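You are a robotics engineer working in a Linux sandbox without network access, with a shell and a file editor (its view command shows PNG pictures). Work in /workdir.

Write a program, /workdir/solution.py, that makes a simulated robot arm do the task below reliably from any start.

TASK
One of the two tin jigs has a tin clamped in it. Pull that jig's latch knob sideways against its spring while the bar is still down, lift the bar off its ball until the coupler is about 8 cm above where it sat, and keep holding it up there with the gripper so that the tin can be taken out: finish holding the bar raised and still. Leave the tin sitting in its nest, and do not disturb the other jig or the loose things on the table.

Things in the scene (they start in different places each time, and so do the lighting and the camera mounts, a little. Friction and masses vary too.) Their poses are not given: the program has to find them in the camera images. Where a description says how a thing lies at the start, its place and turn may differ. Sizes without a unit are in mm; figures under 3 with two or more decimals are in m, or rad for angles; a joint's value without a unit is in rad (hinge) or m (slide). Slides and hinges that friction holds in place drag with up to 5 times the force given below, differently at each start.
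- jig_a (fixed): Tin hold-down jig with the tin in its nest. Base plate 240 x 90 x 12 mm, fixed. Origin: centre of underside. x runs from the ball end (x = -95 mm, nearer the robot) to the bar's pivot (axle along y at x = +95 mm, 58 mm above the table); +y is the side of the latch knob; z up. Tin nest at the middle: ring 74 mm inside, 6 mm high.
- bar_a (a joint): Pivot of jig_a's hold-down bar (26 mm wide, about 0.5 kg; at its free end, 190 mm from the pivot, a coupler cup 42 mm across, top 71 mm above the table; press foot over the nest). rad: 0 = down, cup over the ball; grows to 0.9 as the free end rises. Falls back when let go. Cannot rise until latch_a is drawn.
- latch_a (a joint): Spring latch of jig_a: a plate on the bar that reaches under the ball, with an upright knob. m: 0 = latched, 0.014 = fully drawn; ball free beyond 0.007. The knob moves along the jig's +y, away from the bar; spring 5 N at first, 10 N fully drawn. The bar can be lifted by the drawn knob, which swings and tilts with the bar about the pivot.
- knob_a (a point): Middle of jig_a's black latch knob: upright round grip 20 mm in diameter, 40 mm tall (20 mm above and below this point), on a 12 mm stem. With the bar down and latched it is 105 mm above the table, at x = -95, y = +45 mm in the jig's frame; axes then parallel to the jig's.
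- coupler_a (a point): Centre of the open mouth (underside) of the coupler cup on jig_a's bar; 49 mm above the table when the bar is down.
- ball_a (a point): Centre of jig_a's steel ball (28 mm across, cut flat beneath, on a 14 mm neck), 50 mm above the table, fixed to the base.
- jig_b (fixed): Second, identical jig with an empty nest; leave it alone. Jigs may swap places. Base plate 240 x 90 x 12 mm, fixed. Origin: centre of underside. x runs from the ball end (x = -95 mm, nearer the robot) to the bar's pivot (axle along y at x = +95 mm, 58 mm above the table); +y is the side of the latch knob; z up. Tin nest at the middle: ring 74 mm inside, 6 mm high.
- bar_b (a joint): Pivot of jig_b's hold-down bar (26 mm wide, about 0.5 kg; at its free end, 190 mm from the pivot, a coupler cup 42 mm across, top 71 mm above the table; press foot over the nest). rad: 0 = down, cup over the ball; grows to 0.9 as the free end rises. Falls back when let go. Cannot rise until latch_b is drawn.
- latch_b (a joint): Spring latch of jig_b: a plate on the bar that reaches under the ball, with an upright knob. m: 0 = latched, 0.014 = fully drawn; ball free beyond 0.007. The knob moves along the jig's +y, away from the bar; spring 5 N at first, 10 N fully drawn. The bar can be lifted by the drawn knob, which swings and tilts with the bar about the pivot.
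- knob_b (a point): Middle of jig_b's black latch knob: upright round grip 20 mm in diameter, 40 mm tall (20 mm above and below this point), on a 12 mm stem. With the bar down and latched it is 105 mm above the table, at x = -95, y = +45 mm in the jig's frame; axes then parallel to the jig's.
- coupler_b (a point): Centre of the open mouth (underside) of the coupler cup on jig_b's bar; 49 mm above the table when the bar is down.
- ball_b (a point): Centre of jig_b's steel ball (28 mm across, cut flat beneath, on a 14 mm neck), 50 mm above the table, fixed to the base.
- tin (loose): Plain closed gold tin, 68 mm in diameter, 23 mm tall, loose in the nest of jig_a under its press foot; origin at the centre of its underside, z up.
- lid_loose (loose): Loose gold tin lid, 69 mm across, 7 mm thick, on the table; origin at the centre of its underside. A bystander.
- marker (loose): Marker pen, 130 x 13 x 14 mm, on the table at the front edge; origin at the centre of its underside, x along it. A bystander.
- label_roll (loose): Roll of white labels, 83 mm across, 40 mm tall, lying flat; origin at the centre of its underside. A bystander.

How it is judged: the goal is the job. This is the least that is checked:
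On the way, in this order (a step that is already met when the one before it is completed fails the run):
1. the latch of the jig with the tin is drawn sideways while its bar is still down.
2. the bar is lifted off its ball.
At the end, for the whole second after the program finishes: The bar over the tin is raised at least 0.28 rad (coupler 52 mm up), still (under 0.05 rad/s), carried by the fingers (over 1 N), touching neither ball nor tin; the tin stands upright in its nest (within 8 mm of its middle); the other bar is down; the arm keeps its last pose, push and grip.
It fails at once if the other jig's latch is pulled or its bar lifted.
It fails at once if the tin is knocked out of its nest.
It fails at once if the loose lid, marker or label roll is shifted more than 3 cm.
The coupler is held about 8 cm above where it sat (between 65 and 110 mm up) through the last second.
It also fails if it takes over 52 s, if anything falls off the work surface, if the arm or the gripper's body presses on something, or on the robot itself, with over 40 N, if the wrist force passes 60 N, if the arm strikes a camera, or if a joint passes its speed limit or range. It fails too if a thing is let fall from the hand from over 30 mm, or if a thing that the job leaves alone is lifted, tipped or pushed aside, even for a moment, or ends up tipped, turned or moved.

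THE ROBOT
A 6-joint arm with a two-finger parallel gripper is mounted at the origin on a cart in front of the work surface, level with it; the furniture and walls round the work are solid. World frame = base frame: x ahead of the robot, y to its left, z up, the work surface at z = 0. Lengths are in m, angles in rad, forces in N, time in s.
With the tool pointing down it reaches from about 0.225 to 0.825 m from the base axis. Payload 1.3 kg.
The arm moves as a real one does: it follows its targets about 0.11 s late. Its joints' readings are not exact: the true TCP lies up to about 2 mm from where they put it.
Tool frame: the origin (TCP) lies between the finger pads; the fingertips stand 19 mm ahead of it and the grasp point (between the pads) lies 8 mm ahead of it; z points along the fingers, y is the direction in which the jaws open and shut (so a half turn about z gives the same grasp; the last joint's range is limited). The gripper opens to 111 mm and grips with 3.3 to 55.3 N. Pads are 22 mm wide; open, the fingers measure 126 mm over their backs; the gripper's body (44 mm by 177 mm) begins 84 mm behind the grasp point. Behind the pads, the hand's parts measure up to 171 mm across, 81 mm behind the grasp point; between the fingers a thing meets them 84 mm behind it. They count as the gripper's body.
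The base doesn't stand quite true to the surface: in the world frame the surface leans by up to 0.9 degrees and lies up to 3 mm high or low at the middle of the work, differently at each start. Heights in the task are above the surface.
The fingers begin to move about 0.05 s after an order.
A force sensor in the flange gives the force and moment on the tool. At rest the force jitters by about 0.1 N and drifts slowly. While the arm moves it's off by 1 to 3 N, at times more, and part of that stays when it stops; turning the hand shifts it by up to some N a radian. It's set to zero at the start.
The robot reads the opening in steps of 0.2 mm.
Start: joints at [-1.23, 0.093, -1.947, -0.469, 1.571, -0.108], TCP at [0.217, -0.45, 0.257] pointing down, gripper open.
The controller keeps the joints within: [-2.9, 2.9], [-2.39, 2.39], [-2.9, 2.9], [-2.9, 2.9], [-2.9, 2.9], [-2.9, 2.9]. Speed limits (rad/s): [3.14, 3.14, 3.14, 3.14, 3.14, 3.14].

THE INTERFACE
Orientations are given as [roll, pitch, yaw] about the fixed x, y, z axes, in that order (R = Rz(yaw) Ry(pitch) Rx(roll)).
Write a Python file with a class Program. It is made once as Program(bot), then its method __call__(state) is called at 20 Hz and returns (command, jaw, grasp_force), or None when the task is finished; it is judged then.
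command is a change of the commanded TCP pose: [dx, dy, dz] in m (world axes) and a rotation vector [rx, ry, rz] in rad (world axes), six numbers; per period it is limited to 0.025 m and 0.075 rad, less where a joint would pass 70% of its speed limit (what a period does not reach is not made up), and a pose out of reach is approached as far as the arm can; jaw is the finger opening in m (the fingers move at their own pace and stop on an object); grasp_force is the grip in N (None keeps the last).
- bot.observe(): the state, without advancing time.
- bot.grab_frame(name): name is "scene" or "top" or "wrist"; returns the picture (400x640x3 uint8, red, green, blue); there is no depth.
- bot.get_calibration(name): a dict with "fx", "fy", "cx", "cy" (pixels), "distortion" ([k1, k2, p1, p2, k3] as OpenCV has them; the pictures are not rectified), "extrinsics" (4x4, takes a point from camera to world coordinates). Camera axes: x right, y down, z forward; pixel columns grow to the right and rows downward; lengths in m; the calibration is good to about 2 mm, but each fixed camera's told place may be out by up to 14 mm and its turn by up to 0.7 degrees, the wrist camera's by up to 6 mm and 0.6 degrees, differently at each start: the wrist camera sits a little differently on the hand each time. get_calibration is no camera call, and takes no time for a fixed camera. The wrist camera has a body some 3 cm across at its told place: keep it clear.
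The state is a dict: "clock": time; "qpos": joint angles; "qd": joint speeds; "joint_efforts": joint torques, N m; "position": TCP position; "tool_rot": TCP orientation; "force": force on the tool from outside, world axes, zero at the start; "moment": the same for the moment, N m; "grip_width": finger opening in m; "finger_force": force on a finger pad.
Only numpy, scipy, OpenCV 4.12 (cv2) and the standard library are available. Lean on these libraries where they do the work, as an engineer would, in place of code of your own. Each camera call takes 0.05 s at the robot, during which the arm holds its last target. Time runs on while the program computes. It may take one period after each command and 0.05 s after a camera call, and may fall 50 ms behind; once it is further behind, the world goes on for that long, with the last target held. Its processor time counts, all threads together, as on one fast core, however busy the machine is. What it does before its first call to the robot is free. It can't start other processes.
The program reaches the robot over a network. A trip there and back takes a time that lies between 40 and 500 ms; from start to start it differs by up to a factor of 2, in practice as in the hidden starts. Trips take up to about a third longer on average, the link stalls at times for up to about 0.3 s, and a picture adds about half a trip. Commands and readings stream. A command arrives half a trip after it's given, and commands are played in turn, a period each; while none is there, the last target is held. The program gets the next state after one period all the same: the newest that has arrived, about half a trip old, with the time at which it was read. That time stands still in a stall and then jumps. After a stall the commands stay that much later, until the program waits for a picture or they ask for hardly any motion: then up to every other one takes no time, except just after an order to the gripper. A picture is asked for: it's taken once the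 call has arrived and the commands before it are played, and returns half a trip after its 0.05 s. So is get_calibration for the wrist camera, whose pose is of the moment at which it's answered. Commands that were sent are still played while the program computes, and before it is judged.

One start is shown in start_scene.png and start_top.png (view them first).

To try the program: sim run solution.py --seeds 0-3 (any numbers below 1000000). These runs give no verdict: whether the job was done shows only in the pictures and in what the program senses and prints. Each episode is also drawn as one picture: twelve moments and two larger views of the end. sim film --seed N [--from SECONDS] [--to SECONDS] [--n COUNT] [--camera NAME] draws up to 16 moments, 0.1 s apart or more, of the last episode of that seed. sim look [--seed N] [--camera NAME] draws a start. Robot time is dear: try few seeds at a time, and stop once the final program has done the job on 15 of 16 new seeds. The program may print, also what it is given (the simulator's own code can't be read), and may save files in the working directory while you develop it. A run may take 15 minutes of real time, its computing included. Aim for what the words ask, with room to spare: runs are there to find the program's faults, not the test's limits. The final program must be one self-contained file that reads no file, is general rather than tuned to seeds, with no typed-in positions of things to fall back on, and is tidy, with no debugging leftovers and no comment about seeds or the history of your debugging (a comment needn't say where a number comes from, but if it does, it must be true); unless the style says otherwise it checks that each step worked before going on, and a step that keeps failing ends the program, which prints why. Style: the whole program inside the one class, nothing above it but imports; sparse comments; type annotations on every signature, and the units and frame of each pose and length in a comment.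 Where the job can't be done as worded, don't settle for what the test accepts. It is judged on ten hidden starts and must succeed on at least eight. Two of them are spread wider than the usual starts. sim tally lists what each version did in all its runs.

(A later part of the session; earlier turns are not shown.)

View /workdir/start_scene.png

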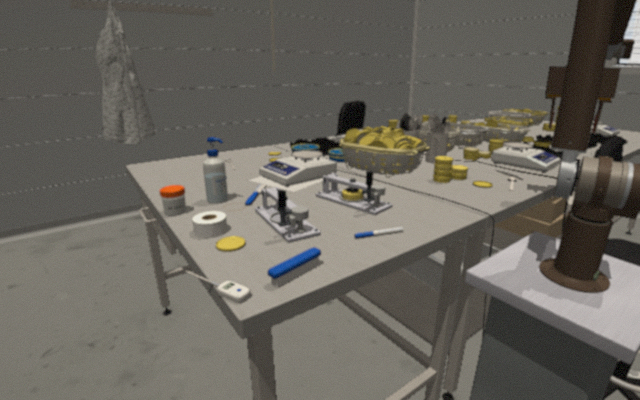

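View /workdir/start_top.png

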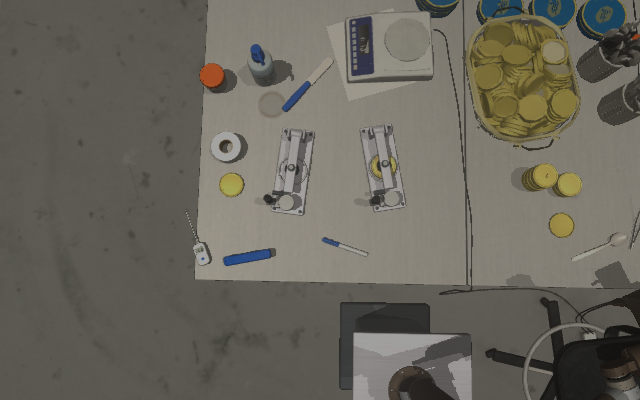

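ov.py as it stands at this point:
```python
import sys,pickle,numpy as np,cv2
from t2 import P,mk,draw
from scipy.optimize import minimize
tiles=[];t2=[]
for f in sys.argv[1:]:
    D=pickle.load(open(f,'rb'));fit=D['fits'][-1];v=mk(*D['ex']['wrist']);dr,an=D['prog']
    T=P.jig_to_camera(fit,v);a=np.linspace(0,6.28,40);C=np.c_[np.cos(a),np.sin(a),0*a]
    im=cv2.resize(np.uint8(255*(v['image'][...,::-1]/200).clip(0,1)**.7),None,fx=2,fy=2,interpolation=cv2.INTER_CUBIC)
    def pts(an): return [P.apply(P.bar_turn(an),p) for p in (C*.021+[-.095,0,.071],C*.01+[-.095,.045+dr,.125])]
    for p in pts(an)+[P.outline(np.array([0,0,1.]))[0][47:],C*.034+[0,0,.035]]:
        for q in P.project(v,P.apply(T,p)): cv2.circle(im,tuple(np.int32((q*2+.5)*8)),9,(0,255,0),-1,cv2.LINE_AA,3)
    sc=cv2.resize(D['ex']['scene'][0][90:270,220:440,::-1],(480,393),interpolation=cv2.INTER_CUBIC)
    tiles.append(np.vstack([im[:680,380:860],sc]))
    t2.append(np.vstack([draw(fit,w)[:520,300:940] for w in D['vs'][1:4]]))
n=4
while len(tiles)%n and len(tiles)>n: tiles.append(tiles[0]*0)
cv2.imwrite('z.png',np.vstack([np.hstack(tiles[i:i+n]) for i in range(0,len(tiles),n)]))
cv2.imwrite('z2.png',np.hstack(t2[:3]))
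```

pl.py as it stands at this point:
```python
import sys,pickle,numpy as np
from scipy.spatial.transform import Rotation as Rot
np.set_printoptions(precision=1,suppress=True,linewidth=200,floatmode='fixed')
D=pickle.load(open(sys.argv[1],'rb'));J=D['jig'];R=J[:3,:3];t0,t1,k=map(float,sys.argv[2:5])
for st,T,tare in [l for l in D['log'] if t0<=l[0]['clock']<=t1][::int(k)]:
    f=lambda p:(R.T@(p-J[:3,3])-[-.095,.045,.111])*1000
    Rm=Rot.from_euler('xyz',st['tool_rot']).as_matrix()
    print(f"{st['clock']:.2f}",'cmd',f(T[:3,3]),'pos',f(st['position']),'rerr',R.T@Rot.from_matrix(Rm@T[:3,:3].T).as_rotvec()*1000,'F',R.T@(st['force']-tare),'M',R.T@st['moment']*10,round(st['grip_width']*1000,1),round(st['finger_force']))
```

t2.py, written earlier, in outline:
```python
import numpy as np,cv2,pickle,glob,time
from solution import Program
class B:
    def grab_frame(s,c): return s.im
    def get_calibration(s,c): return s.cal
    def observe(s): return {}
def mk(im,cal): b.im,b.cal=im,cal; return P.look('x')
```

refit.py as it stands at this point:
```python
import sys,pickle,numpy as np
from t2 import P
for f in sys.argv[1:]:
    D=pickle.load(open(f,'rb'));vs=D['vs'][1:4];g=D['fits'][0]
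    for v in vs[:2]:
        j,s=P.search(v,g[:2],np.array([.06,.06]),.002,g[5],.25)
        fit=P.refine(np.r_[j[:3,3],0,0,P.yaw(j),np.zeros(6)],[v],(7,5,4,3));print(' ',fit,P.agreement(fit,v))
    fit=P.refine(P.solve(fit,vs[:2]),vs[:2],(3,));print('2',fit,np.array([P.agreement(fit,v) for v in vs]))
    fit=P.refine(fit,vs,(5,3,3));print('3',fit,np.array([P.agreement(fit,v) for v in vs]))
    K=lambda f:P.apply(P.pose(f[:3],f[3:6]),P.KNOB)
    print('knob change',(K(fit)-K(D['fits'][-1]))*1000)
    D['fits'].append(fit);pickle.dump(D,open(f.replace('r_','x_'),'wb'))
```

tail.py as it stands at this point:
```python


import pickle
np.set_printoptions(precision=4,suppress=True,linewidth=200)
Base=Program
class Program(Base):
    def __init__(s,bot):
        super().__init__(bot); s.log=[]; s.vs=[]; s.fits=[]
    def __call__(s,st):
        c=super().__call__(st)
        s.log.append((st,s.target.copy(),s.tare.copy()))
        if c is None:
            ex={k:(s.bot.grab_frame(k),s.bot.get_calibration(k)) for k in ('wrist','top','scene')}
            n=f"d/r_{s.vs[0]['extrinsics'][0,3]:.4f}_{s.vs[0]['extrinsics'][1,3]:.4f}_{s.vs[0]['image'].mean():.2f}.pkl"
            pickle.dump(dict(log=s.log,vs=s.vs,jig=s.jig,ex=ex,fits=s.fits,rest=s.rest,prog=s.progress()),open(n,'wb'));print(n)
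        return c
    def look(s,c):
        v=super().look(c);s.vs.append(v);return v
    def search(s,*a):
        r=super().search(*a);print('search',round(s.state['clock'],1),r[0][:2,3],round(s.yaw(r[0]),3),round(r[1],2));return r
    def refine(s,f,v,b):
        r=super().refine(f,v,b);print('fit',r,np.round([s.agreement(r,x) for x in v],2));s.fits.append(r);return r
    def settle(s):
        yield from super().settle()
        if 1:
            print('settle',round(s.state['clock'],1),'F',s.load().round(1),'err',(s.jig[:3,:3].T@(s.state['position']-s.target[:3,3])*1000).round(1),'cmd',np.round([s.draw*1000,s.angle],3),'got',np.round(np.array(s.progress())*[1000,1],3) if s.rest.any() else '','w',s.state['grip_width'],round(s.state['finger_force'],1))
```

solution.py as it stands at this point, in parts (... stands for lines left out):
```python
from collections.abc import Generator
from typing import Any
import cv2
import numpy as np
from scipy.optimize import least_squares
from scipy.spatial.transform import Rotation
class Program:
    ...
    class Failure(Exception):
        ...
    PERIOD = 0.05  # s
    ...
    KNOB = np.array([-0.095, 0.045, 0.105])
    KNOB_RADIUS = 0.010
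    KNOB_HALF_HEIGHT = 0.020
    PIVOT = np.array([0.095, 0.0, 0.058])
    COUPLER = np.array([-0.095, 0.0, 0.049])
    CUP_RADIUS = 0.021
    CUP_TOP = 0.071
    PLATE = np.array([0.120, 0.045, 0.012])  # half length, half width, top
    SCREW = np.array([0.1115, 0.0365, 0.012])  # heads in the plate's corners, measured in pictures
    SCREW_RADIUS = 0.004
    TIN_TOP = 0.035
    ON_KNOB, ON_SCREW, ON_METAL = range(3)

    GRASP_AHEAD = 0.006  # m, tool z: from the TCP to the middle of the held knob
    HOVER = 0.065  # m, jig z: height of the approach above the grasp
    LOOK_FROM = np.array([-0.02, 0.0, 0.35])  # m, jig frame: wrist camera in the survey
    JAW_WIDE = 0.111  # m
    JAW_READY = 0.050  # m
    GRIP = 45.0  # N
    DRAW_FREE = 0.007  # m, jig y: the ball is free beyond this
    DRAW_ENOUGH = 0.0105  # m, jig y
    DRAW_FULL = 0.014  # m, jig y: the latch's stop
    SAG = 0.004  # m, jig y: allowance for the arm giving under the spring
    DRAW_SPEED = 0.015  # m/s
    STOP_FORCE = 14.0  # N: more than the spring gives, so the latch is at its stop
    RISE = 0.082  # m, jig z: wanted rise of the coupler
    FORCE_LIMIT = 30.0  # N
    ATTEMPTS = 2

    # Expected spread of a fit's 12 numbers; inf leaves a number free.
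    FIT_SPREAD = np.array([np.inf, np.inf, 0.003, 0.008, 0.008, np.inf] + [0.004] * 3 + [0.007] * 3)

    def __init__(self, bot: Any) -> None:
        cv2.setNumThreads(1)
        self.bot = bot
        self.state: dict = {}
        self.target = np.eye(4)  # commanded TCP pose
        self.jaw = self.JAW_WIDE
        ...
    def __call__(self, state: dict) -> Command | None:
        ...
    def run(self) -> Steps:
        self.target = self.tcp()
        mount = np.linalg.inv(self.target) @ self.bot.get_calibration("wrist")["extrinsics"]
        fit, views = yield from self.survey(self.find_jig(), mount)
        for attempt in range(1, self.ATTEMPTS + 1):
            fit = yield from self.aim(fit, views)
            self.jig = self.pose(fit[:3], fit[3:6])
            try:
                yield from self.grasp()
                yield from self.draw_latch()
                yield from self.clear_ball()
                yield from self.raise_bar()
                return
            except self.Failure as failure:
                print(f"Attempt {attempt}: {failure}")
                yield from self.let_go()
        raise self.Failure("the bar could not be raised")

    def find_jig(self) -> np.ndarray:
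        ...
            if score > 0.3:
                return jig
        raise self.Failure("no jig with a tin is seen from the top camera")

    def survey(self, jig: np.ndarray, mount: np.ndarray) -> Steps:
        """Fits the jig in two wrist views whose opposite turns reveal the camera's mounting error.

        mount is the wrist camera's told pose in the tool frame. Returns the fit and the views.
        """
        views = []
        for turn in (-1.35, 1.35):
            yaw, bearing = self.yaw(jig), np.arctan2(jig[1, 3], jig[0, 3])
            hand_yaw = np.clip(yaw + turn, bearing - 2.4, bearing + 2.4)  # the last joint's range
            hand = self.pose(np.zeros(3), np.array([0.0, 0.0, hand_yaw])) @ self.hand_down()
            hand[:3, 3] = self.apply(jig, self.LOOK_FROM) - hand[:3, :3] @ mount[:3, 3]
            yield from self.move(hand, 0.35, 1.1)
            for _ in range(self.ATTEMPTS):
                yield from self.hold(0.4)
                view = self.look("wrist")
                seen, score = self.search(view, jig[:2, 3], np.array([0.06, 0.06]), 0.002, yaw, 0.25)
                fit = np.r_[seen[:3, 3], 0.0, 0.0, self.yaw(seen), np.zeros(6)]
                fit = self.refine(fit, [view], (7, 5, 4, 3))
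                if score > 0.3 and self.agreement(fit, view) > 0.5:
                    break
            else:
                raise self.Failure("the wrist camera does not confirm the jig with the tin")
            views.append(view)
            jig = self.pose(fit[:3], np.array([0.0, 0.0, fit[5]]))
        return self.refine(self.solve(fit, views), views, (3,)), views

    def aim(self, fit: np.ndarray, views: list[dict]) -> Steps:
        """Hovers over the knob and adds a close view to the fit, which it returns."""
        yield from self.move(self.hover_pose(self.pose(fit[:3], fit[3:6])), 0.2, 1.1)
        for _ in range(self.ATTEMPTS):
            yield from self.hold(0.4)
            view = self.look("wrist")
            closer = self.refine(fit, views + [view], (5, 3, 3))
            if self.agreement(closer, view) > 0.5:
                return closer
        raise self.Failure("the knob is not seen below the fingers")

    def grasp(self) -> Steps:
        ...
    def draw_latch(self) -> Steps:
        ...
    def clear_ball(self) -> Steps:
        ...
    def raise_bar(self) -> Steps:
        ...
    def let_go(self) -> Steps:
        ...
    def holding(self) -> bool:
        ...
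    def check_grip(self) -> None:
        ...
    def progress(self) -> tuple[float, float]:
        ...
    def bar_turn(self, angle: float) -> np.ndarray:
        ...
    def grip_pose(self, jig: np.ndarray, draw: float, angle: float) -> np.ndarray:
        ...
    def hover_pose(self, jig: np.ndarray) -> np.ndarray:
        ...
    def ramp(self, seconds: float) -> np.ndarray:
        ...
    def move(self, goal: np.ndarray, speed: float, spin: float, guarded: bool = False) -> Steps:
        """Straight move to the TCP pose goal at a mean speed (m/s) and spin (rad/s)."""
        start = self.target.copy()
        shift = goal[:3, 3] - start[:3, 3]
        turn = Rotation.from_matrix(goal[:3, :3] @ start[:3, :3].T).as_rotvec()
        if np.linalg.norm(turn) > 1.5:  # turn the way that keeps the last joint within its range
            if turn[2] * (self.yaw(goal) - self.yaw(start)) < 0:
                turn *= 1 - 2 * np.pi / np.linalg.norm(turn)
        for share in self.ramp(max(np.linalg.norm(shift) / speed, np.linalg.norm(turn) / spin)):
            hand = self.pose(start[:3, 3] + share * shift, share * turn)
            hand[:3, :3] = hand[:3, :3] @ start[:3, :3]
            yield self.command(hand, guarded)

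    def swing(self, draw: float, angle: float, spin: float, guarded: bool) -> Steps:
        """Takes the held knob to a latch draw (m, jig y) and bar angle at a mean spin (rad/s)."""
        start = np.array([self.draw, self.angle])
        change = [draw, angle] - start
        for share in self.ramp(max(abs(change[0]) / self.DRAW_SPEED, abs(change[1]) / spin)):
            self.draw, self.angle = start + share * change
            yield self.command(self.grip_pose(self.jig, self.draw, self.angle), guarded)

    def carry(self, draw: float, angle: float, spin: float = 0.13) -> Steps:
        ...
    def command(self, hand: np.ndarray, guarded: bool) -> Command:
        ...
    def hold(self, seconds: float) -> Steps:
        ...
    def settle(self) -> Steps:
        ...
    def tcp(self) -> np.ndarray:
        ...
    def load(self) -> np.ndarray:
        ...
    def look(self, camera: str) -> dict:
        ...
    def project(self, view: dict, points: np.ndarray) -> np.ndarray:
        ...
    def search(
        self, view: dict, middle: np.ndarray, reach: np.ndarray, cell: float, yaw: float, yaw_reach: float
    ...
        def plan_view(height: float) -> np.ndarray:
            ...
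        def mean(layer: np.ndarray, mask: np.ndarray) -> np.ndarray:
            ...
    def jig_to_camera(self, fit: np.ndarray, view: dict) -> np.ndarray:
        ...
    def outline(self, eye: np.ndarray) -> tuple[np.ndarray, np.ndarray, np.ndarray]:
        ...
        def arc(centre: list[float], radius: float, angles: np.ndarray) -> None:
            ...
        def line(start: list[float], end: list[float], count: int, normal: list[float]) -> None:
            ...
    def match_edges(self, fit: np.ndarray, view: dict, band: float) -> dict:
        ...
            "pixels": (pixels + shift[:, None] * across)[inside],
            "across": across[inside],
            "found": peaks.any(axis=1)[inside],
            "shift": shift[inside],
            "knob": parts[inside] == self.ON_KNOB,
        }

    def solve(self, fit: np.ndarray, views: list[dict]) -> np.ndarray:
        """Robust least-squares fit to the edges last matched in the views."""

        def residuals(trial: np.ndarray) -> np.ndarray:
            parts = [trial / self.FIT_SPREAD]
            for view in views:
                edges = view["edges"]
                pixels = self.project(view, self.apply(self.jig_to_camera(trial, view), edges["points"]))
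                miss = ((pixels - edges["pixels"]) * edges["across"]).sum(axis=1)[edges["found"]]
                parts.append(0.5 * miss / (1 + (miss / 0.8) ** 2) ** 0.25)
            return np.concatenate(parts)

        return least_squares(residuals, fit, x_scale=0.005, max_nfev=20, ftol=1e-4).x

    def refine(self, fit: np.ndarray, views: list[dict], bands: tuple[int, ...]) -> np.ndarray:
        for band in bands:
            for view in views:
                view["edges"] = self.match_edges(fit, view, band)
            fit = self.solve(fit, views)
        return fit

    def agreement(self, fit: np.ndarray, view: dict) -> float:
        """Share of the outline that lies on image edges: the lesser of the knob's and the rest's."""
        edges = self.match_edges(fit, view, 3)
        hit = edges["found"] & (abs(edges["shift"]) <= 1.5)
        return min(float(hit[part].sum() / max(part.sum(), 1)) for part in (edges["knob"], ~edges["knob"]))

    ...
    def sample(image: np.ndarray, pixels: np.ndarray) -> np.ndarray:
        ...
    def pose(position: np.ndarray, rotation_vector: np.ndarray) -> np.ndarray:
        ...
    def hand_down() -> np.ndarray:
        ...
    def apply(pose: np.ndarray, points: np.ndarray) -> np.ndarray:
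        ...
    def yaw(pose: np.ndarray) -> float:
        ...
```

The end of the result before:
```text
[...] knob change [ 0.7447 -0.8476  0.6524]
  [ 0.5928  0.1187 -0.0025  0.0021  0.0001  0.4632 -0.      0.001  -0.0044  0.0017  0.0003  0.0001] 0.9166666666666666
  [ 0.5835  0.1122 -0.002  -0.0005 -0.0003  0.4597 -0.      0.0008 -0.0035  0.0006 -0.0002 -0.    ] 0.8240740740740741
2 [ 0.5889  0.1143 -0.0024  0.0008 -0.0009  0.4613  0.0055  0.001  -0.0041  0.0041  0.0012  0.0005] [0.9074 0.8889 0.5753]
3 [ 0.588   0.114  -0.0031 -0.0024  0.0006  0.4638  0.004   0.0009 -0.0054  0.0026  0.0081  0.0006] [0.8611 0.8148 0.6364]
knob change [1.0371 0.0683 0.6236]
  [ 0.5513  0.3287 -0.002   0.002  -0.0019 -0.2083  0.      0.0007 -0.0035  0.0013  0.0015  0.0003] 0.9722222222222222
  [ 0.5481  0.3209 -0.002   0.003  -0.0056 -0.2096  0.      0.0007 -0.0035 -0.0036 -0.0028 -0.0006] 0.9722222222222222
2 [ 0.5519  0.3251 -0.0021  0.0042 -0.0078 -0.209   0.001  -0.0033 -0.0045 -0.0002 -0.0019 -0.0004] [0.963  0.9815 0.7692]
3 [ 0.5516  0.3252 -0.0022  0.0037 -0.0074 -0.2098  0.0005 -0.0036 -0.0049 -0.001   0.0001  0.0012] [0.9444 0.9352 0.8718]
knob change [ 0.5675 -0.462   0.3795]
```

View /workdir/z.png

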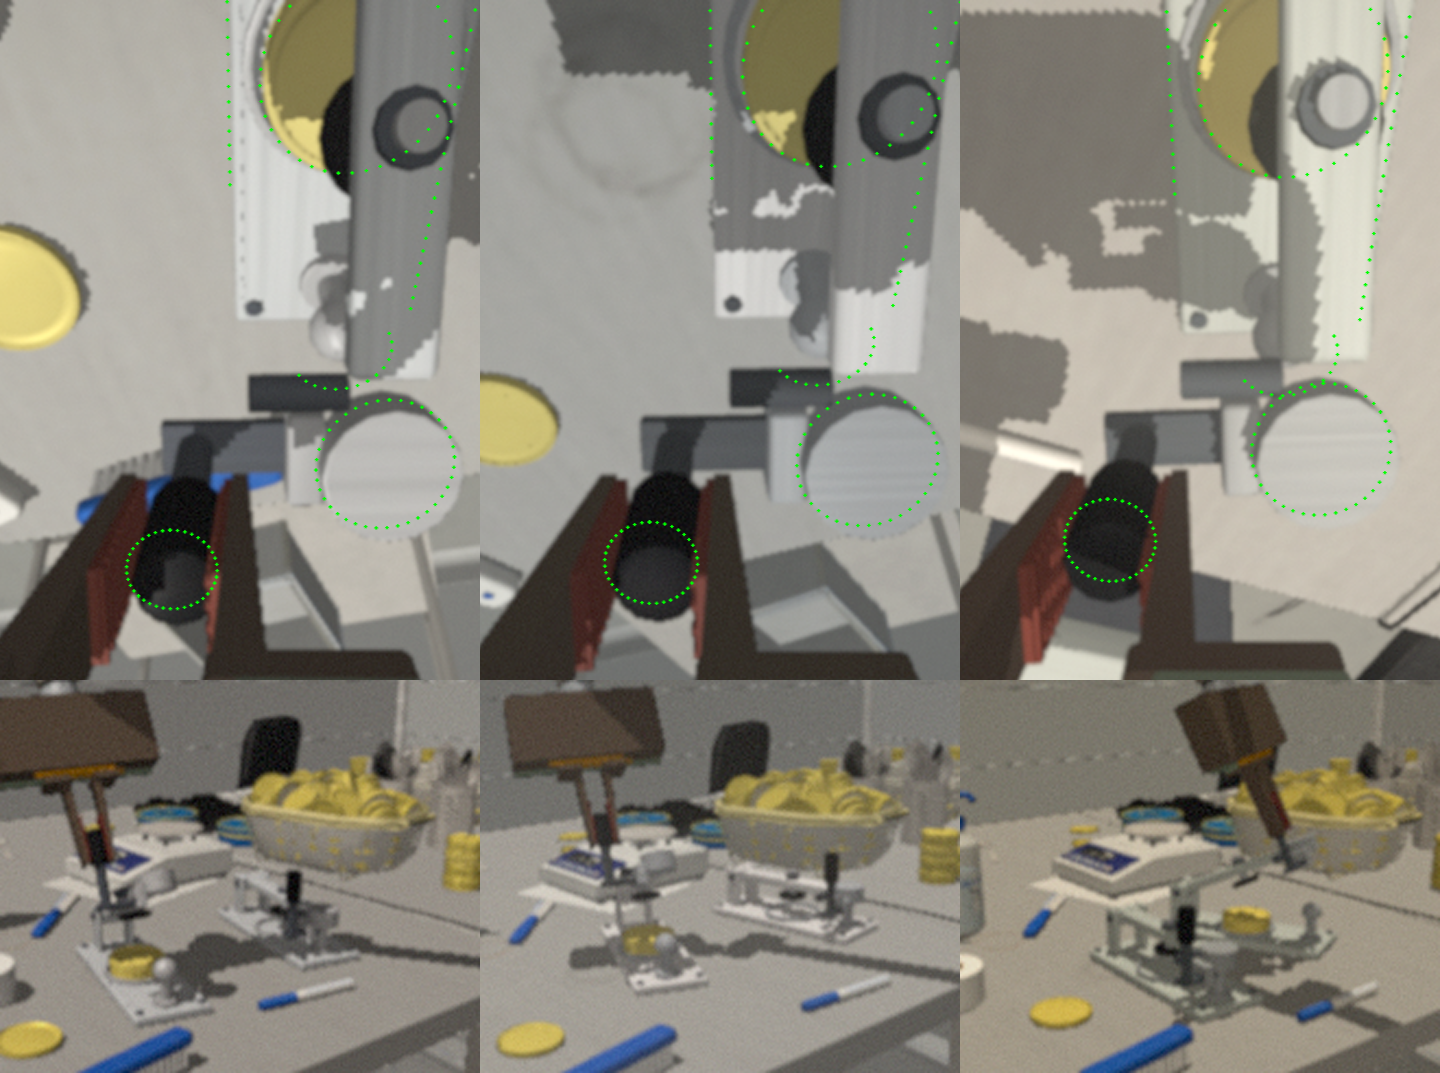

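```bash
cd /workdir; python3 - <<'E'
s=open('solution.py').read()
a=s.index('        start = self.target.copy()\n');b=s.index('    def swing(')
s=s[:a]+'''        start, end = (
            np.r_[hand[:3, 3], Rotation.from_matrix((hand @ self.hand_down())[:3, :3]).as_euler("xyz")]
            for hand in (self.target, goal)
        )
        change = end - start  # the yaw is not wrapped, so the last joint turns within its range
        for share in self.ramp(max(np.linalg.norm(change[:3]) / speed, np.linalg.norm(change[3:]) / spin)):
            now = start + share * change
            hand = self.pose(now[:3], Rotation.from_euler("xyz", now[3:]).as_rotvec()) @ self.hand_down()
            yield self.command(hand, guarded)

'''+s[b:]
s=s.replace("(-1.35, 1.35)","(-1.5, 1.5)").replace("bearing - 2.4, bearing + 2.4","bearing - 2.6, bearing + 2.6")
s=s.replace("[-0.02, 0.0, 0.35]","[-0.02, 0.02, 0.36]").replace("hand, 0.35, 1.1","hand, 0.3, 0.9").replace(", 0.2, 1.1)",", 0.2, 0.9)")
s=s.replace("FORCE_LIMIT = 30.0","FORCE_LIMIT = 36.0")
s=s.replace('''self.match_edges(fit, view, 3)
        hit = edges["found"] & (abs(edges["shift"]) <= 1.5)''','''self.match_edges(fit, view, 4)
        hit = edges["found"] & (abs(edges["shift"]) <= 2.5)''')
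open('solution.py','w').write(s)
t=open('tail.py').read()
t=t.replace("    def settle(s):","""    def clear_ball(s):
        s.pre=s.bot.grab_frame('wrist');yield from super().clear_ball()
    def settle(s):""").replace("rest=s.rest","rest=s.rest,pre=getattr(s,'pre',None)").replace("print('fit',r,","len(v)>1 and print('fit',r,")
open('tail.py','w').write(t)
E
cat solution.py tail.py > dbg.py; mkdir -p old; mv d/r_* d/x_* old; sim run dbg.py --seeds 5,6,8,15,20,21
```

```text
seed 5: ran (29.3 s, 1.62 s of it while the program computed)
  peaks (forces smoothed over 0.04 s; joint_speed as a share of its limit): {'wrist_N': 22.11, 'joint_speed': 0.52}
  printed:
    search 0.6 [0.52  0.118] -0.171 0.93
    search 5.1 [0.522 0.112] -0.187 0.93
    search 9.5 [0.5235 0.121 ] -0.195 0.94
    fit [ 0.5204  0.1165 -0.004   0.0056 -0.0046 -0.2135 -0.0005  0.0056 -0.0061 -0.0014  0.0011  0.0002] [0.99 1.  ]
    fit [ 0.5201  0.1164 -0.0045  0.0028 -0.0041 -0.2114 -0.0013  0.0056 -0.0066 -0.0016  0.003  -0.0004] [1.   1.   0.96]
    settle 14.9 F [-0.2 -0.   0.3] err [ 0.1 -0.1  0. ] cmd [0. 0.] got  w 0.050096 0.0
    settle 16.0 F [-0.9 -1.2  1.2] err [ 0.4 -1.2 -0.2] cmd [0. 0.] got  w 0.01919 45.0
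    settle 17.8 F [-10.2  -9.6  16.7] err [ 0.6 -7.8 -0.3] cmd [18.  0.] got [11.4 -0. ] w 0.019392 45.0
    settle 19.8 F [-1.8 -7.7  0.1] err [-2.2 -9.9 -9.9] cmd [18.    0.06] got [9.278 0.009] w 0.019392 45.2
    settle 20.7 F [-4.1 -9.   0.2] err [ -1.9 -13.2  -9.2] cmd [22.722  0.06 ] got [10.725  0.013] w 0.019392 45.2
    settle 22.1 F [-3.7 -9.2  0.8] err [ -3.  -11.2 -11.1] cmd [22.722  0.1  ] got [12.71   0.042] w 0.019392 45.3
    settle 25.7 F [ -9.3 -10.1   7.4] err [-6.7 -9.8 -7. ] cmd [22.722  0.499] got [14.129  0.45 ] w 0.019392 45.0
    Holding the bar with the coupler 84 mm up
    d/r_0.3225_0.2296_105.60.pkl
seed 6: ran (29.15 s, 1.55 s of it while the program computed)
  peaks (forces smoothed over 0.04 s; joint_speed as a share of its limit): {'wrist_N': 26.1, 'joint_speed': 0.51}
  printed:
    search 0.3 [0.496 0.28 ] 0.029 0.77
    search 5.1 [0.496 0.284] 0.013 0.99
    search 9.3 [0.4951 0.2836] 0.022 0.98
    fit [ 0.496   0.2854  0.0001 -0.0018  0.0002  0.0381  0.0004  0.0005  0.0002  0.0014  0.0021  0.0005] [1. 1.]
    fit [ 0.4955  0.2853 -0.0002 -0.0043  0.0009  0.042  -0.0007 -0.     -0.0003 -0.0001  0.0056 -0.0012] [1.   1.   0.96]
    settle 14.6 F [-0.2  0.3 -0. ] err [ 0.   0.1 -0.2] cmd [0. 0.] got  w 0.050096 0.0
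    settle 15.7 F [0.5 0.  0.1] err [-0.   0.2 -0.2] cmd [0. 0.] got  w 0.01919 45.0
    settle 17.6 F [-10.8  -9.3  15.5] err [ 0.3 -7.3 -0.5] cmd [18.  0.] got [10.519 -0.001] w 0.019392 45.1
    settle 19.4 F [-6.1 -7.2  2.5] err [ -2.5 -10.5 -11.4] cmd [18.    0.06] got [7.31  0.002] w 0.019392 45.2
    settle 20.4 F [-7.9 -8.6  0.9] err [ -2.2 -14.4  -9.8] cmd [24.69  0.06] got [10.109  0.01 ] w 0.019392 45.2
    settle 21.3 F [-8.1 -9.9  0.5] err [ -2.1 -15.4  -9.3] cmd [28.581  0.06 ] got [13.03   0.013] w 0.019392 45.2
    settle 22.5 F [ -9.1 -10.7   2.7] err [ -3.3 -13.3 -12.1] cmd [28.581  0.1  ] got [15.097  0.037] w 0.019392 45.3
    settle 26.1 F [-18.7 -14.7  12.5] err [ -7.2 -13.7  -7. ] cmd [28.581  0.504] got [14.686  0.454] w 0.019392 45.0
    Holding the bar with the coupler 84 mm up
    d/r_0.3421_0.2280_96.60.pkl
seed 8: ran (30.15 s, 1.55 s of it while the program computed)
  peaks (forces smoothed over 0.04 s; joint_speed as a share of its limit): {'wrist_N': 26.26, 'joint_speed': 0.49}
  printed:
    search 0.5 [0.472 0.322] 0.229 0.96
    search 5.6 [0.472 0.332] 0.213 0.95
    search 9.9 [0.466  0.3252] 0.192 0.98
    fit [ 0.4691  0.3283 -0.0018 -0.0029 -0.0008  0.2069  0.0037 -0.0003 -0.0033  0.0013 -0.0016 -0.0004] [0.99 1.  ]
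    fit [ 0.4691  0.3282 -0.0017 -0.0049  0.0011  0.2118  0.0024 -0.0006 -0.0033  0.0006  0.0014 -0.0033] [0.99 1.   0.96]
    settle 15.4 F [-0.4  0.1  0.3] err [-0.1  0.1 -0.1] cmd [0. 0.] got  w 0.050096 0.0
    settle 16.5 F [-1.3 -1.1  1.3] err [ 0.  -0.6 -0.3] cmd [0. 0.] got  w 0.01919 45.0
    settle 18.4 F [-12.9  -8.8  17.7] err [ 0.4 -9.1 -0.5] cmd [18.  0.] got [ 9.55  -0.001] w 0.019392 45.0
    settle 19.3 F [-14.2 -10.3  19.1] err [ 0.4 -9.8 -0.5] cmd [22.45  0.  ] got [13.311 -0.001] w 0.019392 45.1
    settle 21.6 F [-5.9 -8.6  2. ] err [ -2.6 -12.  -11.5] cmd [22.45  0.06] got [11.134  0.002] w 0.019392 45.3
    settle 22.9 F [-7.  -8.9  2. ] err [ -3.4 -12.2 -12.4] cmd [22.45  0.1 ] got [10.871  0.036] w 0.019392 45.2
    settle 26.7 F [-13.1  -9.9   7.4] err [ -6.1 -10.8  -6.2] cmd [22.45   0.505] got [12.298  0.462] w 0.019392 45.0
    Holding the bar with the coupler 86 mm up
    d/r_0.3284_0.2531_109.78.pkl
seed 15: ran (29.26 s, 1.54 s of it while the program computed)
  peaks (forces smoothed over 0.04 s; joint_speed as a share of its limit): {'wrist_N': 22.64, 'joint_speed': 0.52}
  printed:
    search 0.4 [0.496 0.289] -0.371 0.71
    search 5.3 [0.502 0.281] -0.387 0.76
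    search 9.9 [0.4895 0.2842] -0.375 0.95
    fit [ 0.4947  0.2824 -0.0017  0.0043 -0.004  -0.3938  0.0059  0.0015 -0.0027  0.0065  0.0067  0.0016] [1.   0.99]
    fit [ 0.4944  0.2826 -0.002   0.0028 -0.0048 -0.3941  0.0068  0.002  -0.0034  0.0075  0.0043  0.0021] [1.   0.99 0.99]
    settle 15.2 F [-0.1 -0.  -0.3] err [0.2 0.3 0.2] cmd [0. 0.] got  w 0.050096 0.0
    settle 16.2 F [-2.5 -4.1  4.4] err [ 0.4 -0.8 -0.1] cmd [0. 0.] got  w 0.01919 45.0
    settle 17.9 F [ -8.1 -13.   17.4] err [ 0.6 -4.5 -0.2] cmd [18.  0.] got [14.263 -0.   ] w 0.01919 45.0
    settle 19.9 F [-5.6 -8.6  5.5] err [ -2.3  -7.2 -11.2] cmd [18.    0.06] got [11.549  0.002] w 0.019392 45.2
    settle 21.3 F [-6.  -8.8  0.8] err [ -3.8  -9.2 -15. ] cmd [18.   0.1] got [9.617 0.021] w 0.019392 45.3
    settle 22.2 F [-6.9 -9.7  0.3] err [ -3.2 -10.8 -12.6] cmd [22.383  0.1  ] got [12.379  0.034] w 0.019392 45.2
    settle 25.9 F [-11.8 -13.9   6.4] err [ -8.3  -8.6 -10. ] cmd [22.383  0.507] got [14.561  0.441] w 0.019392 45.0
    Holding the bar with the coupler 82 mm up
    d/r_0.3261_0.2154_111.73.pkl
seed 20: ran (15.04 s, 1.62 s of it while the program computed)
  peaks (forces smoothed over 0.04 s; joint_speed as a share of its limit): {'wrist_N': 5.38, 'joint_speed': 0.49}
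  printed:
    search 0.3 [0.598 0.046] 0.229 0.93
    search 4.6 [0.6   0.058] 0.246 0.98
    search 8.9 [0.5938 0.0628] 0.228 0.99
    fit [ 0.5981  0.0597  0.0008 -0.0117 -0.0045  0.2455  0.0015  0.0024  0.0021 -0.001   0.001   0.0002] [1. 1.]
    fit [ 0.5981  0.0596  0.0007 -0.0122 -0.0047  0.2439  0.0022  0.0027  0.0021 -0.0002 -0.0013  0.0011] [1.   1.   0.19]
    fit [ 0.5981  0.0596  0.0008 -0.012  -0.0044  0.2443  0.0022  0.0027  0.0021 -0.0002 -0.0012  0.0008] [1.   1.   0.19]
    Stopped: the knob is not seen below the fingers
    d/r_0.3391_0.2687_98.94.pkl
seed 21: ran (29.2 s, 1.57 s of it while the program computed)
  peaks (forces smoothed over 0.04 s; joint_speed as a share of its limit): {'wrist_N': 17.27, 'joint_speed': 0.49}
  printed:
    search 0.3 [0.55  0.409] -0.321 0.78
    search 5.7 [0.534 0.387] -0.371 0.98
    search 10.1 [0.5323 0.3937] -0.377 1.0
    fit [ 0.5318  0.3916 -0.0013 -0.0099  0.004  -0.3605  0.0026  0.0026 -0.0019 -0.0024 -0.0021 -0.0003] [0.94 0.93]
    fit [ 0.5314  0.3915 -0.0012 -0.012   0.0051 -0.3599  0.0017  0.0025 -0.0021 -0.0024 -0.0004  0.0004] [0.93 0.93 0.92]
    settle 15.5 F [ 0.1 -0.1 -0.4] err [-0.2  0.3  0.2] cmd [0. 0.] got  w 0.050096 0.0
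    settle 16.4 F [ 0.2  0.7 -0.2] err [-0.2  0.3  0.2] cmd [0. 0.] got  w 0.01919 45.0
    settle 18.2 F [ -7.3 -10.8  12.4] err [ 0.  -3.7 -0. ] cmd [18.  0.] got [13.959 -0.001] w 0.01919 45.0
    settle 20.1 F [-5.6 -8.5  2.8] err [ -2.9  -6.8 -11.1] cmd [18.    0.06] got [10.92   0.001] w 0.019392 45.2
    settle 21.4 F [-6.9 -8.8  2.1] err [ -4.4  -7.2 -15. ] cmd [18.   0.1] got [10.525  0.02 ] w 0.019392 45.2
    settle 22.6 F [-7.2 -9.2  1.8] err [ -5.4  -6.8 -16.1] cmd [18.    0.14] got [10.851  0.053] w 0.019392 45.1
    settle 26.1 F [-10.7 -10.    4.2] err [-8.  -4.3 -7.2] cmd [18.     0.528] got [13.388  0.473] w 0.019392 44.9
    Holding the bar with the coupler 88 mm up
    d/r_0.3643_0.2487_104.23.pkl
seed 5 drawn, picture: /workdir/pics/film_15_5.png
seed 6 drawn, picture: /workdir/pics/film_15_6.png
seed 8 drawn, picture: /workdir/pics/film_15_8.png
seed 15 drawn, picture: /workdir/pics/film_15_15.png
seed 20 drawn, picture: /workdir/pics/film_15_20.png
seed 21 drawn, picture: /workdir/pics/film_15_21.png
6 run
```

```bash
cd /workdir; python3 ov.py d/r_0.3391_0.2687_98.94.pkl d/r_0.3421_0.2280_96.60.pkl d/r_0.3643_0.2487_104.23.pkl; python3 pl.py d/r_0.3391_0.2687_98.94.pkl 11 16 5
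```

View /workdir/z2.png

```text
11.03 cmd [589.0  37.2  65.0] pos [589.6  33.1  67.3] rerr [ 7.0 -7.9  4.2] F [-3.8 -5.4 -0.1] M [-0.5  0.6 -0.8] 111.1 0
11.78 cmd [589.0  37.2  65.0] pos [588.8  34.9  67.2] rerr [ -1.7 -11.5  -1.1] F [-4.2 -5.1 -0.0] M [-0.4  0.6 -0.8] 111.1 0
12.01 cmd [589.0  37.2  65.0] pos [588.8  34.9  67.2] rerr [ -2.0 -11.5  -0.4] F [-4.1 -5.2 -0.0] M [-0.5  0.6 -1.0] 111.1 0
```

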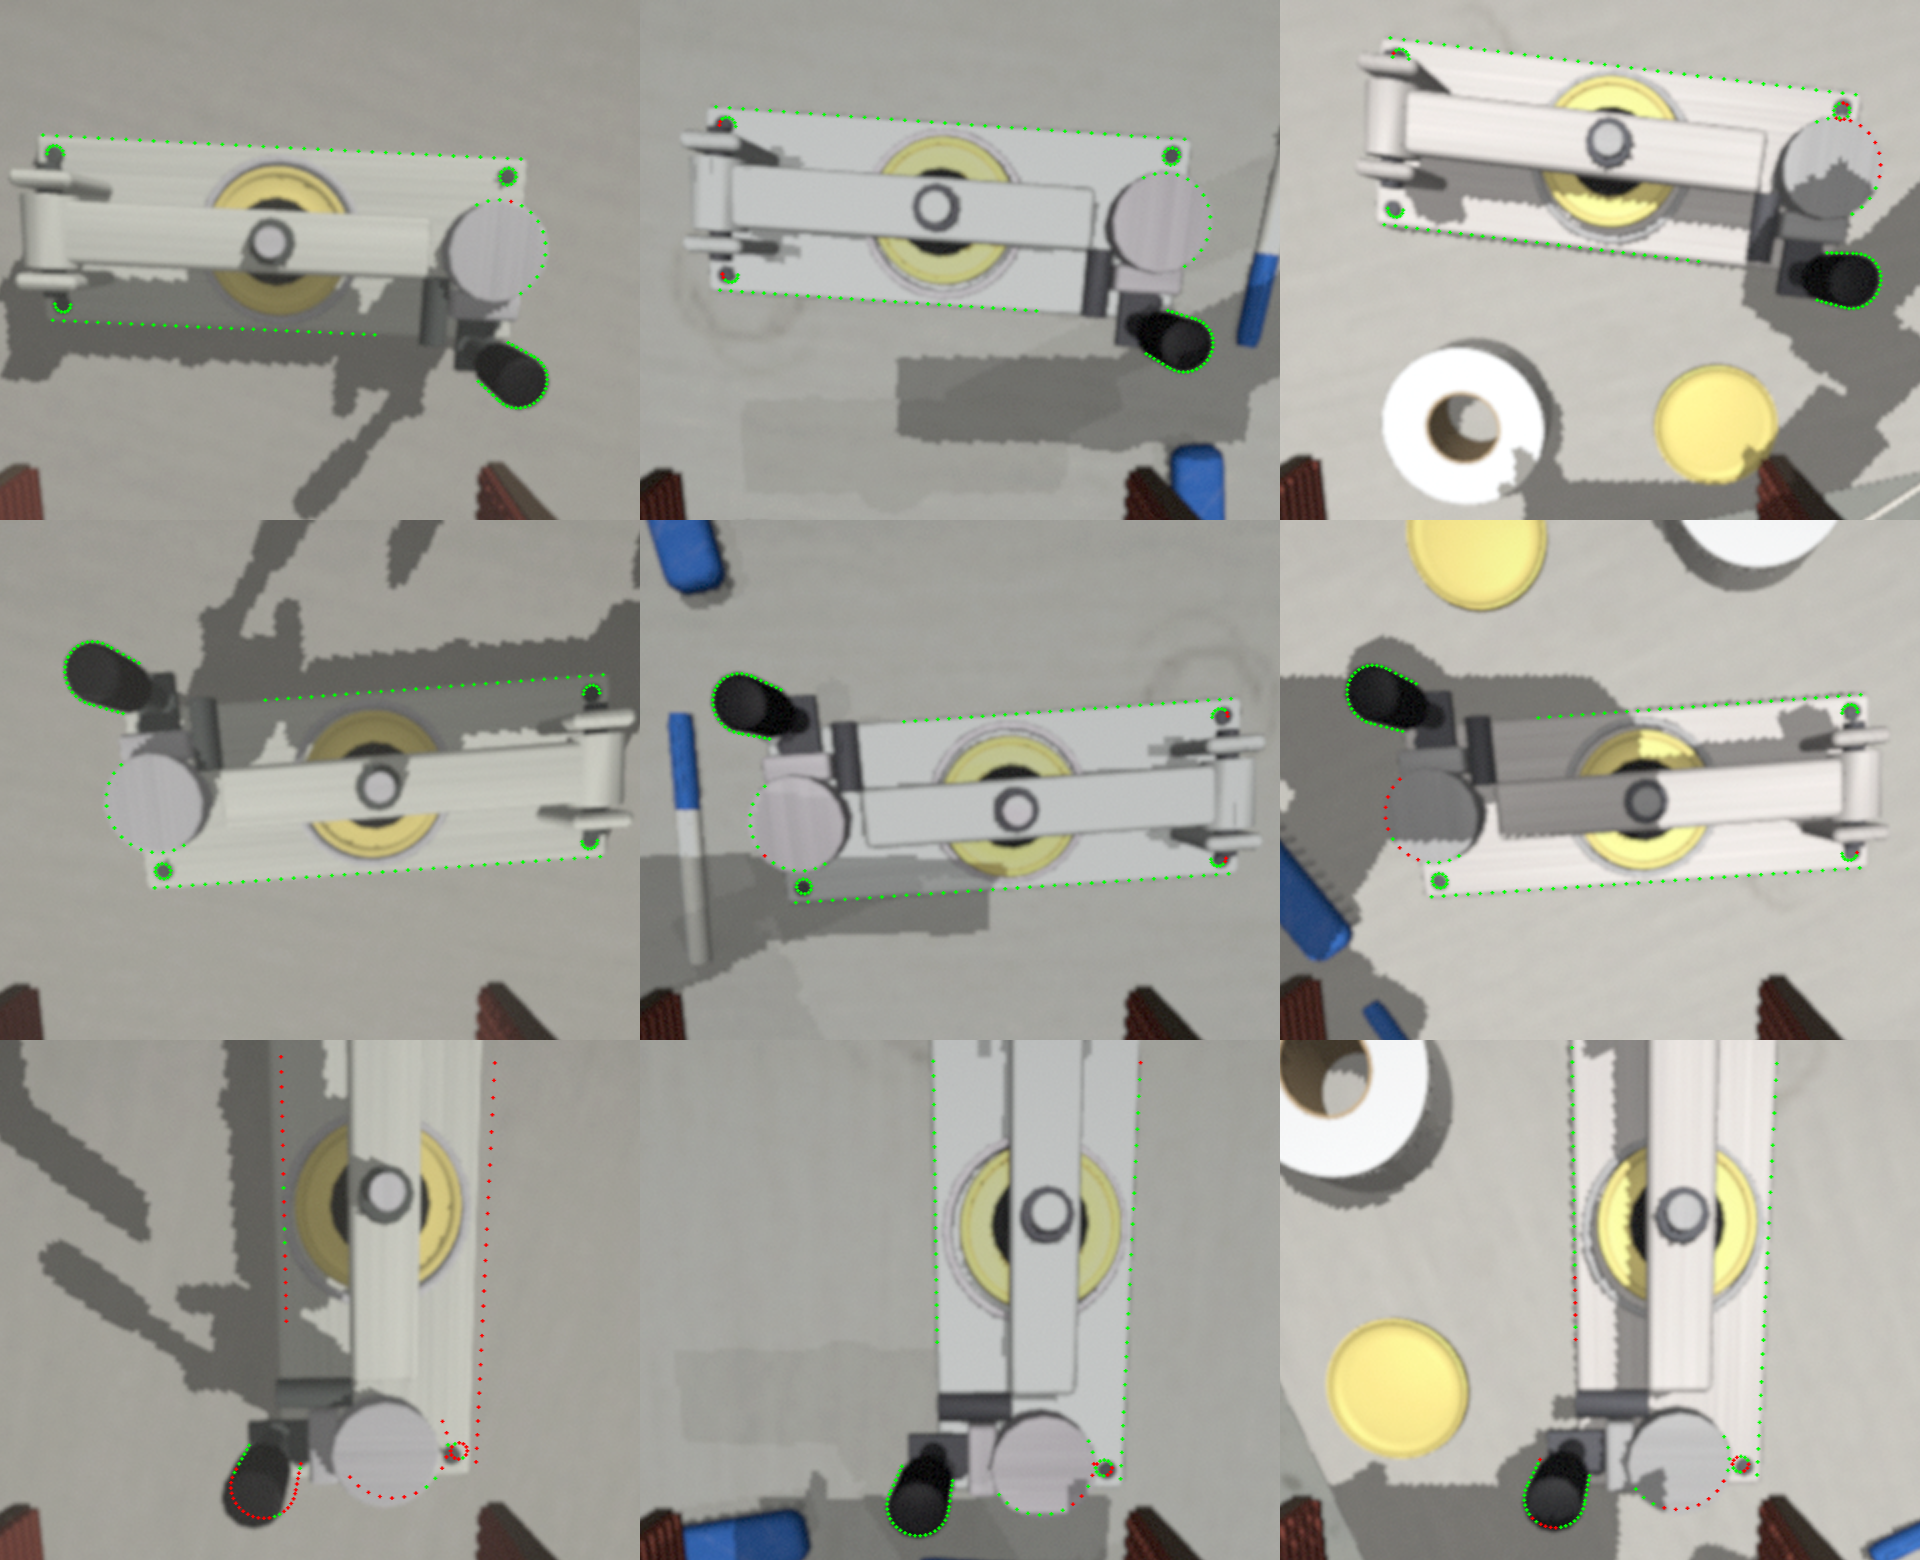

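```bash
cd /workdir; python3 - <<'E'
s=open('solution.py').read()
s=s.replace('''    # Expected spread of a fit's 12 numbers; inf leaves a number free.
    FIT_SPREAD = np.array([np.inf, np.inf, 0.003, 0.008, 0.008, np.inf] + [0.004] * 3 + [0.007] * 3)
''','''    # Priors on a fit: mean and spread of its 12 numbers; inf leaves a number free.
    Prior = tuple[np.ndarray, np.ndarray]
    AS_TOLD = (np.zeros(12), np.array([np.inf, np.inf, 0.003, 0.008, 0.008, np.inf] + [0.004] * 3 + [0.007] * 3))
    AIM_SPREAD = np.array([0.005, 0.005, 0.001, 0.002, 0.002, 0.005] + [1e-4] * 6)  # about the survey's fit
''')
s=s.replace("fit, views = yield from self.survey","fit = yield from self.survey").replace("self.aim(fit, views)","self.aim(fit)")
s=s.replace("Returns the fit and the views.","Returns the fit.")
s=s.replace("self.refine(fit, [view], (7, 5, 4, 3))","self.refine(fit, [view], self.AS_TOLD, (7, 5, 4, 3))")
s=s.replace("return self.refine(self.solve(fit, views), views, (3,)), views","return self.refine(self.solve(fit, views, self.AS_TOLD), views, self.AS_TOLD, (3,))")
s=s.replace('''def aim(self, fit: np.ndarray, views: list[dict]) -> Steps:
        """Hovers over the knob and adds a close view to the fit, which it returns."""''','''def aim(self, fit: np.ndarray) -> Steps:
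        """Hovers over the knob and refits there, as the arm's reading error differs from pose to pose."""''')
s=s.replace("self.refine(fit, views + [view], (5, 3, 3))","self.refine(fit, [view], (fit, self.AIM_SPREAD), (14, 10, 6, 4, 3))")
s=s.replace("def solve(self, fit: np.ndarray, views: list[dict])","def solve(self, fit: np.ndarray, views: list[dict], prior: Prior)").replace("[trial / self.FIT_SPREAD]","[(trial - prior[0]) / prior[1]]")
s=s.replace("views: list[dict], bands","views: list[dict], prior: Prior, bands").replace("fit = self.solve(fit, views)\n","fit = self.solve(fit, views, prior)\n")
s=s.replace("FORCE_LIMIT = 36.0","FORCE_LIMIT = 38.0").replace("DRAW_ENOUGH = 0.0105","DRAW_ENOUGH = 0.011")
open('solution.py','w').write(s)
t=open('tail.py').read()
t=t.replace("def refine(s,f,v,b)","def refine(s,f,v,p,b)").replace("refine(f,v,b)","refine(f,v,p,b)").replace("len(v)>1 and print","len(b)!=4 and print")
open('tail.py','w').write(t)
E
cat > refit.py <<'E'
import sys,pickle,numpy as np,time
from t2 import P
np.set_printoptions(precision=2)
K=lambda f:P.apply(P.pose(f[:3],f[3:6]),P.KNOB)*1000
rng=np.random.default_rng(0)
for f in sys.argv[1:]:
    D=pickle.load(open(f,'rb'));v=D['vs'][3];g=D['fits'][2]
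    go=lambda g:P.refine(g,[v],(g,P.AIM_SPREAD),(14,10,6,4,3))
    t=time.time();b=go(g);t=time.time()-t;e=[];ag=[]
    for a in np.arange(8)*np.pi/4:
        h=g.copy();h[:2]+=.004*np.array([np.cos(a),np.sin(a)]);r=go(h);e.append(np.linalg.norm(K(r)-K(b)));ag.append(P.agreement(r,v))
    print(f,K(b)-K(g),round(P.agreement(b,v),2),np.array(e),round(min(ag),2),round(t,2))
E
python3 refit.py d/r_* old/r_*109.03* old/r_*109.23* old/r_*104.70*
cat > slip.py <<'E'
import sys,pickle,numpy as np,cv2
T=[]
for f in sys.argv[1:]:
    D=pickle.load(open(f,'rb'))
    if D.get('pre') is None: continue
    g=lambda a:np.uint8(255*(a[170:340,215:440,::-1]/200.).clip(0,1)**.6)
    a=np.vstack([g(D['pre']),g(D['ex']['wrist'][0])]);b=cv2.addWeighted(a[:170],.5,a[170:],.5,0)
    T.append(cv2.resize(np.vstack([a,b]),None,fx=1.7,fy=1.7,interpolation=cv2.INTER_CUBIC))
cv2.imwrite('z.png',np.hstack(T))
E
python3 slip.py d/r_*
```

View /workdir/z.png

```text
d/r_0.3225_0.2296_105.60.pkl [-0.45 -0.6  -0.57] 0.97 [0.05 0.02 0.03 0.08 0.05 0.02 0.04 0.06] 0.96 0.04
d/r_0.3261_0.2154_111.73.pkl [ 0.02  0.89 -0.6 ] 0.99 [0.04 0.02 0.04 0.05 0.03 0.03 0.13 0.06] 0.99 0.03
d/r_0.3284_0.2531_109.78.pkl [-0.33 -1.35 -0.34] 0.96 [0.07 0.09 0.03 0.03 0.05 0.04 0.02 0.07] 0.96 0.03
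d/r_0.3391_0.2687_98.94.pkl [-3.97  2.82 -0.55] 1.0 [0.09 0.05 0.03 0.02 0.01 0.01 0.02 0.05] 1.0 0.04
d/r_0.3421_0.2280_96.60.pkl [-1.18 -0.61 -0.46] 1.0 [0.03 0.03 0.03 0.08 0.08 0.08 0.03 0.05] 0.97 0.03
d/r_0.3643_0.2487_104.23.pkl [-1.75  0.07 -0.1 ] 0.91 [0.07 0.04 0.02 0.05 0.07 0.05 0.05 0.08] 0.9 0.03
old/r_0.3518_0.2483_109.03.pkl [-1.28  0.39  0.03] 0.99 [0.05 0.03 0.04 0.04 0.04 0.03 0.05 0.06] 0.99 0.03
old/r_0.3307_0.2260_109.23.pkl [-1.01  0.71 -0.43] 0.94 [0.07 0.04 0.03 0.03 0.04 0.03 0.03 0.06] 0.94 0.03
old/r_0.3592_0.2540_104.70.pkl [-2.44 -0.61  0.22] 0.89 [0.06 0.08 0.   0.06 0.04 0.03 0.03 0.04] 0.89 0.03
```

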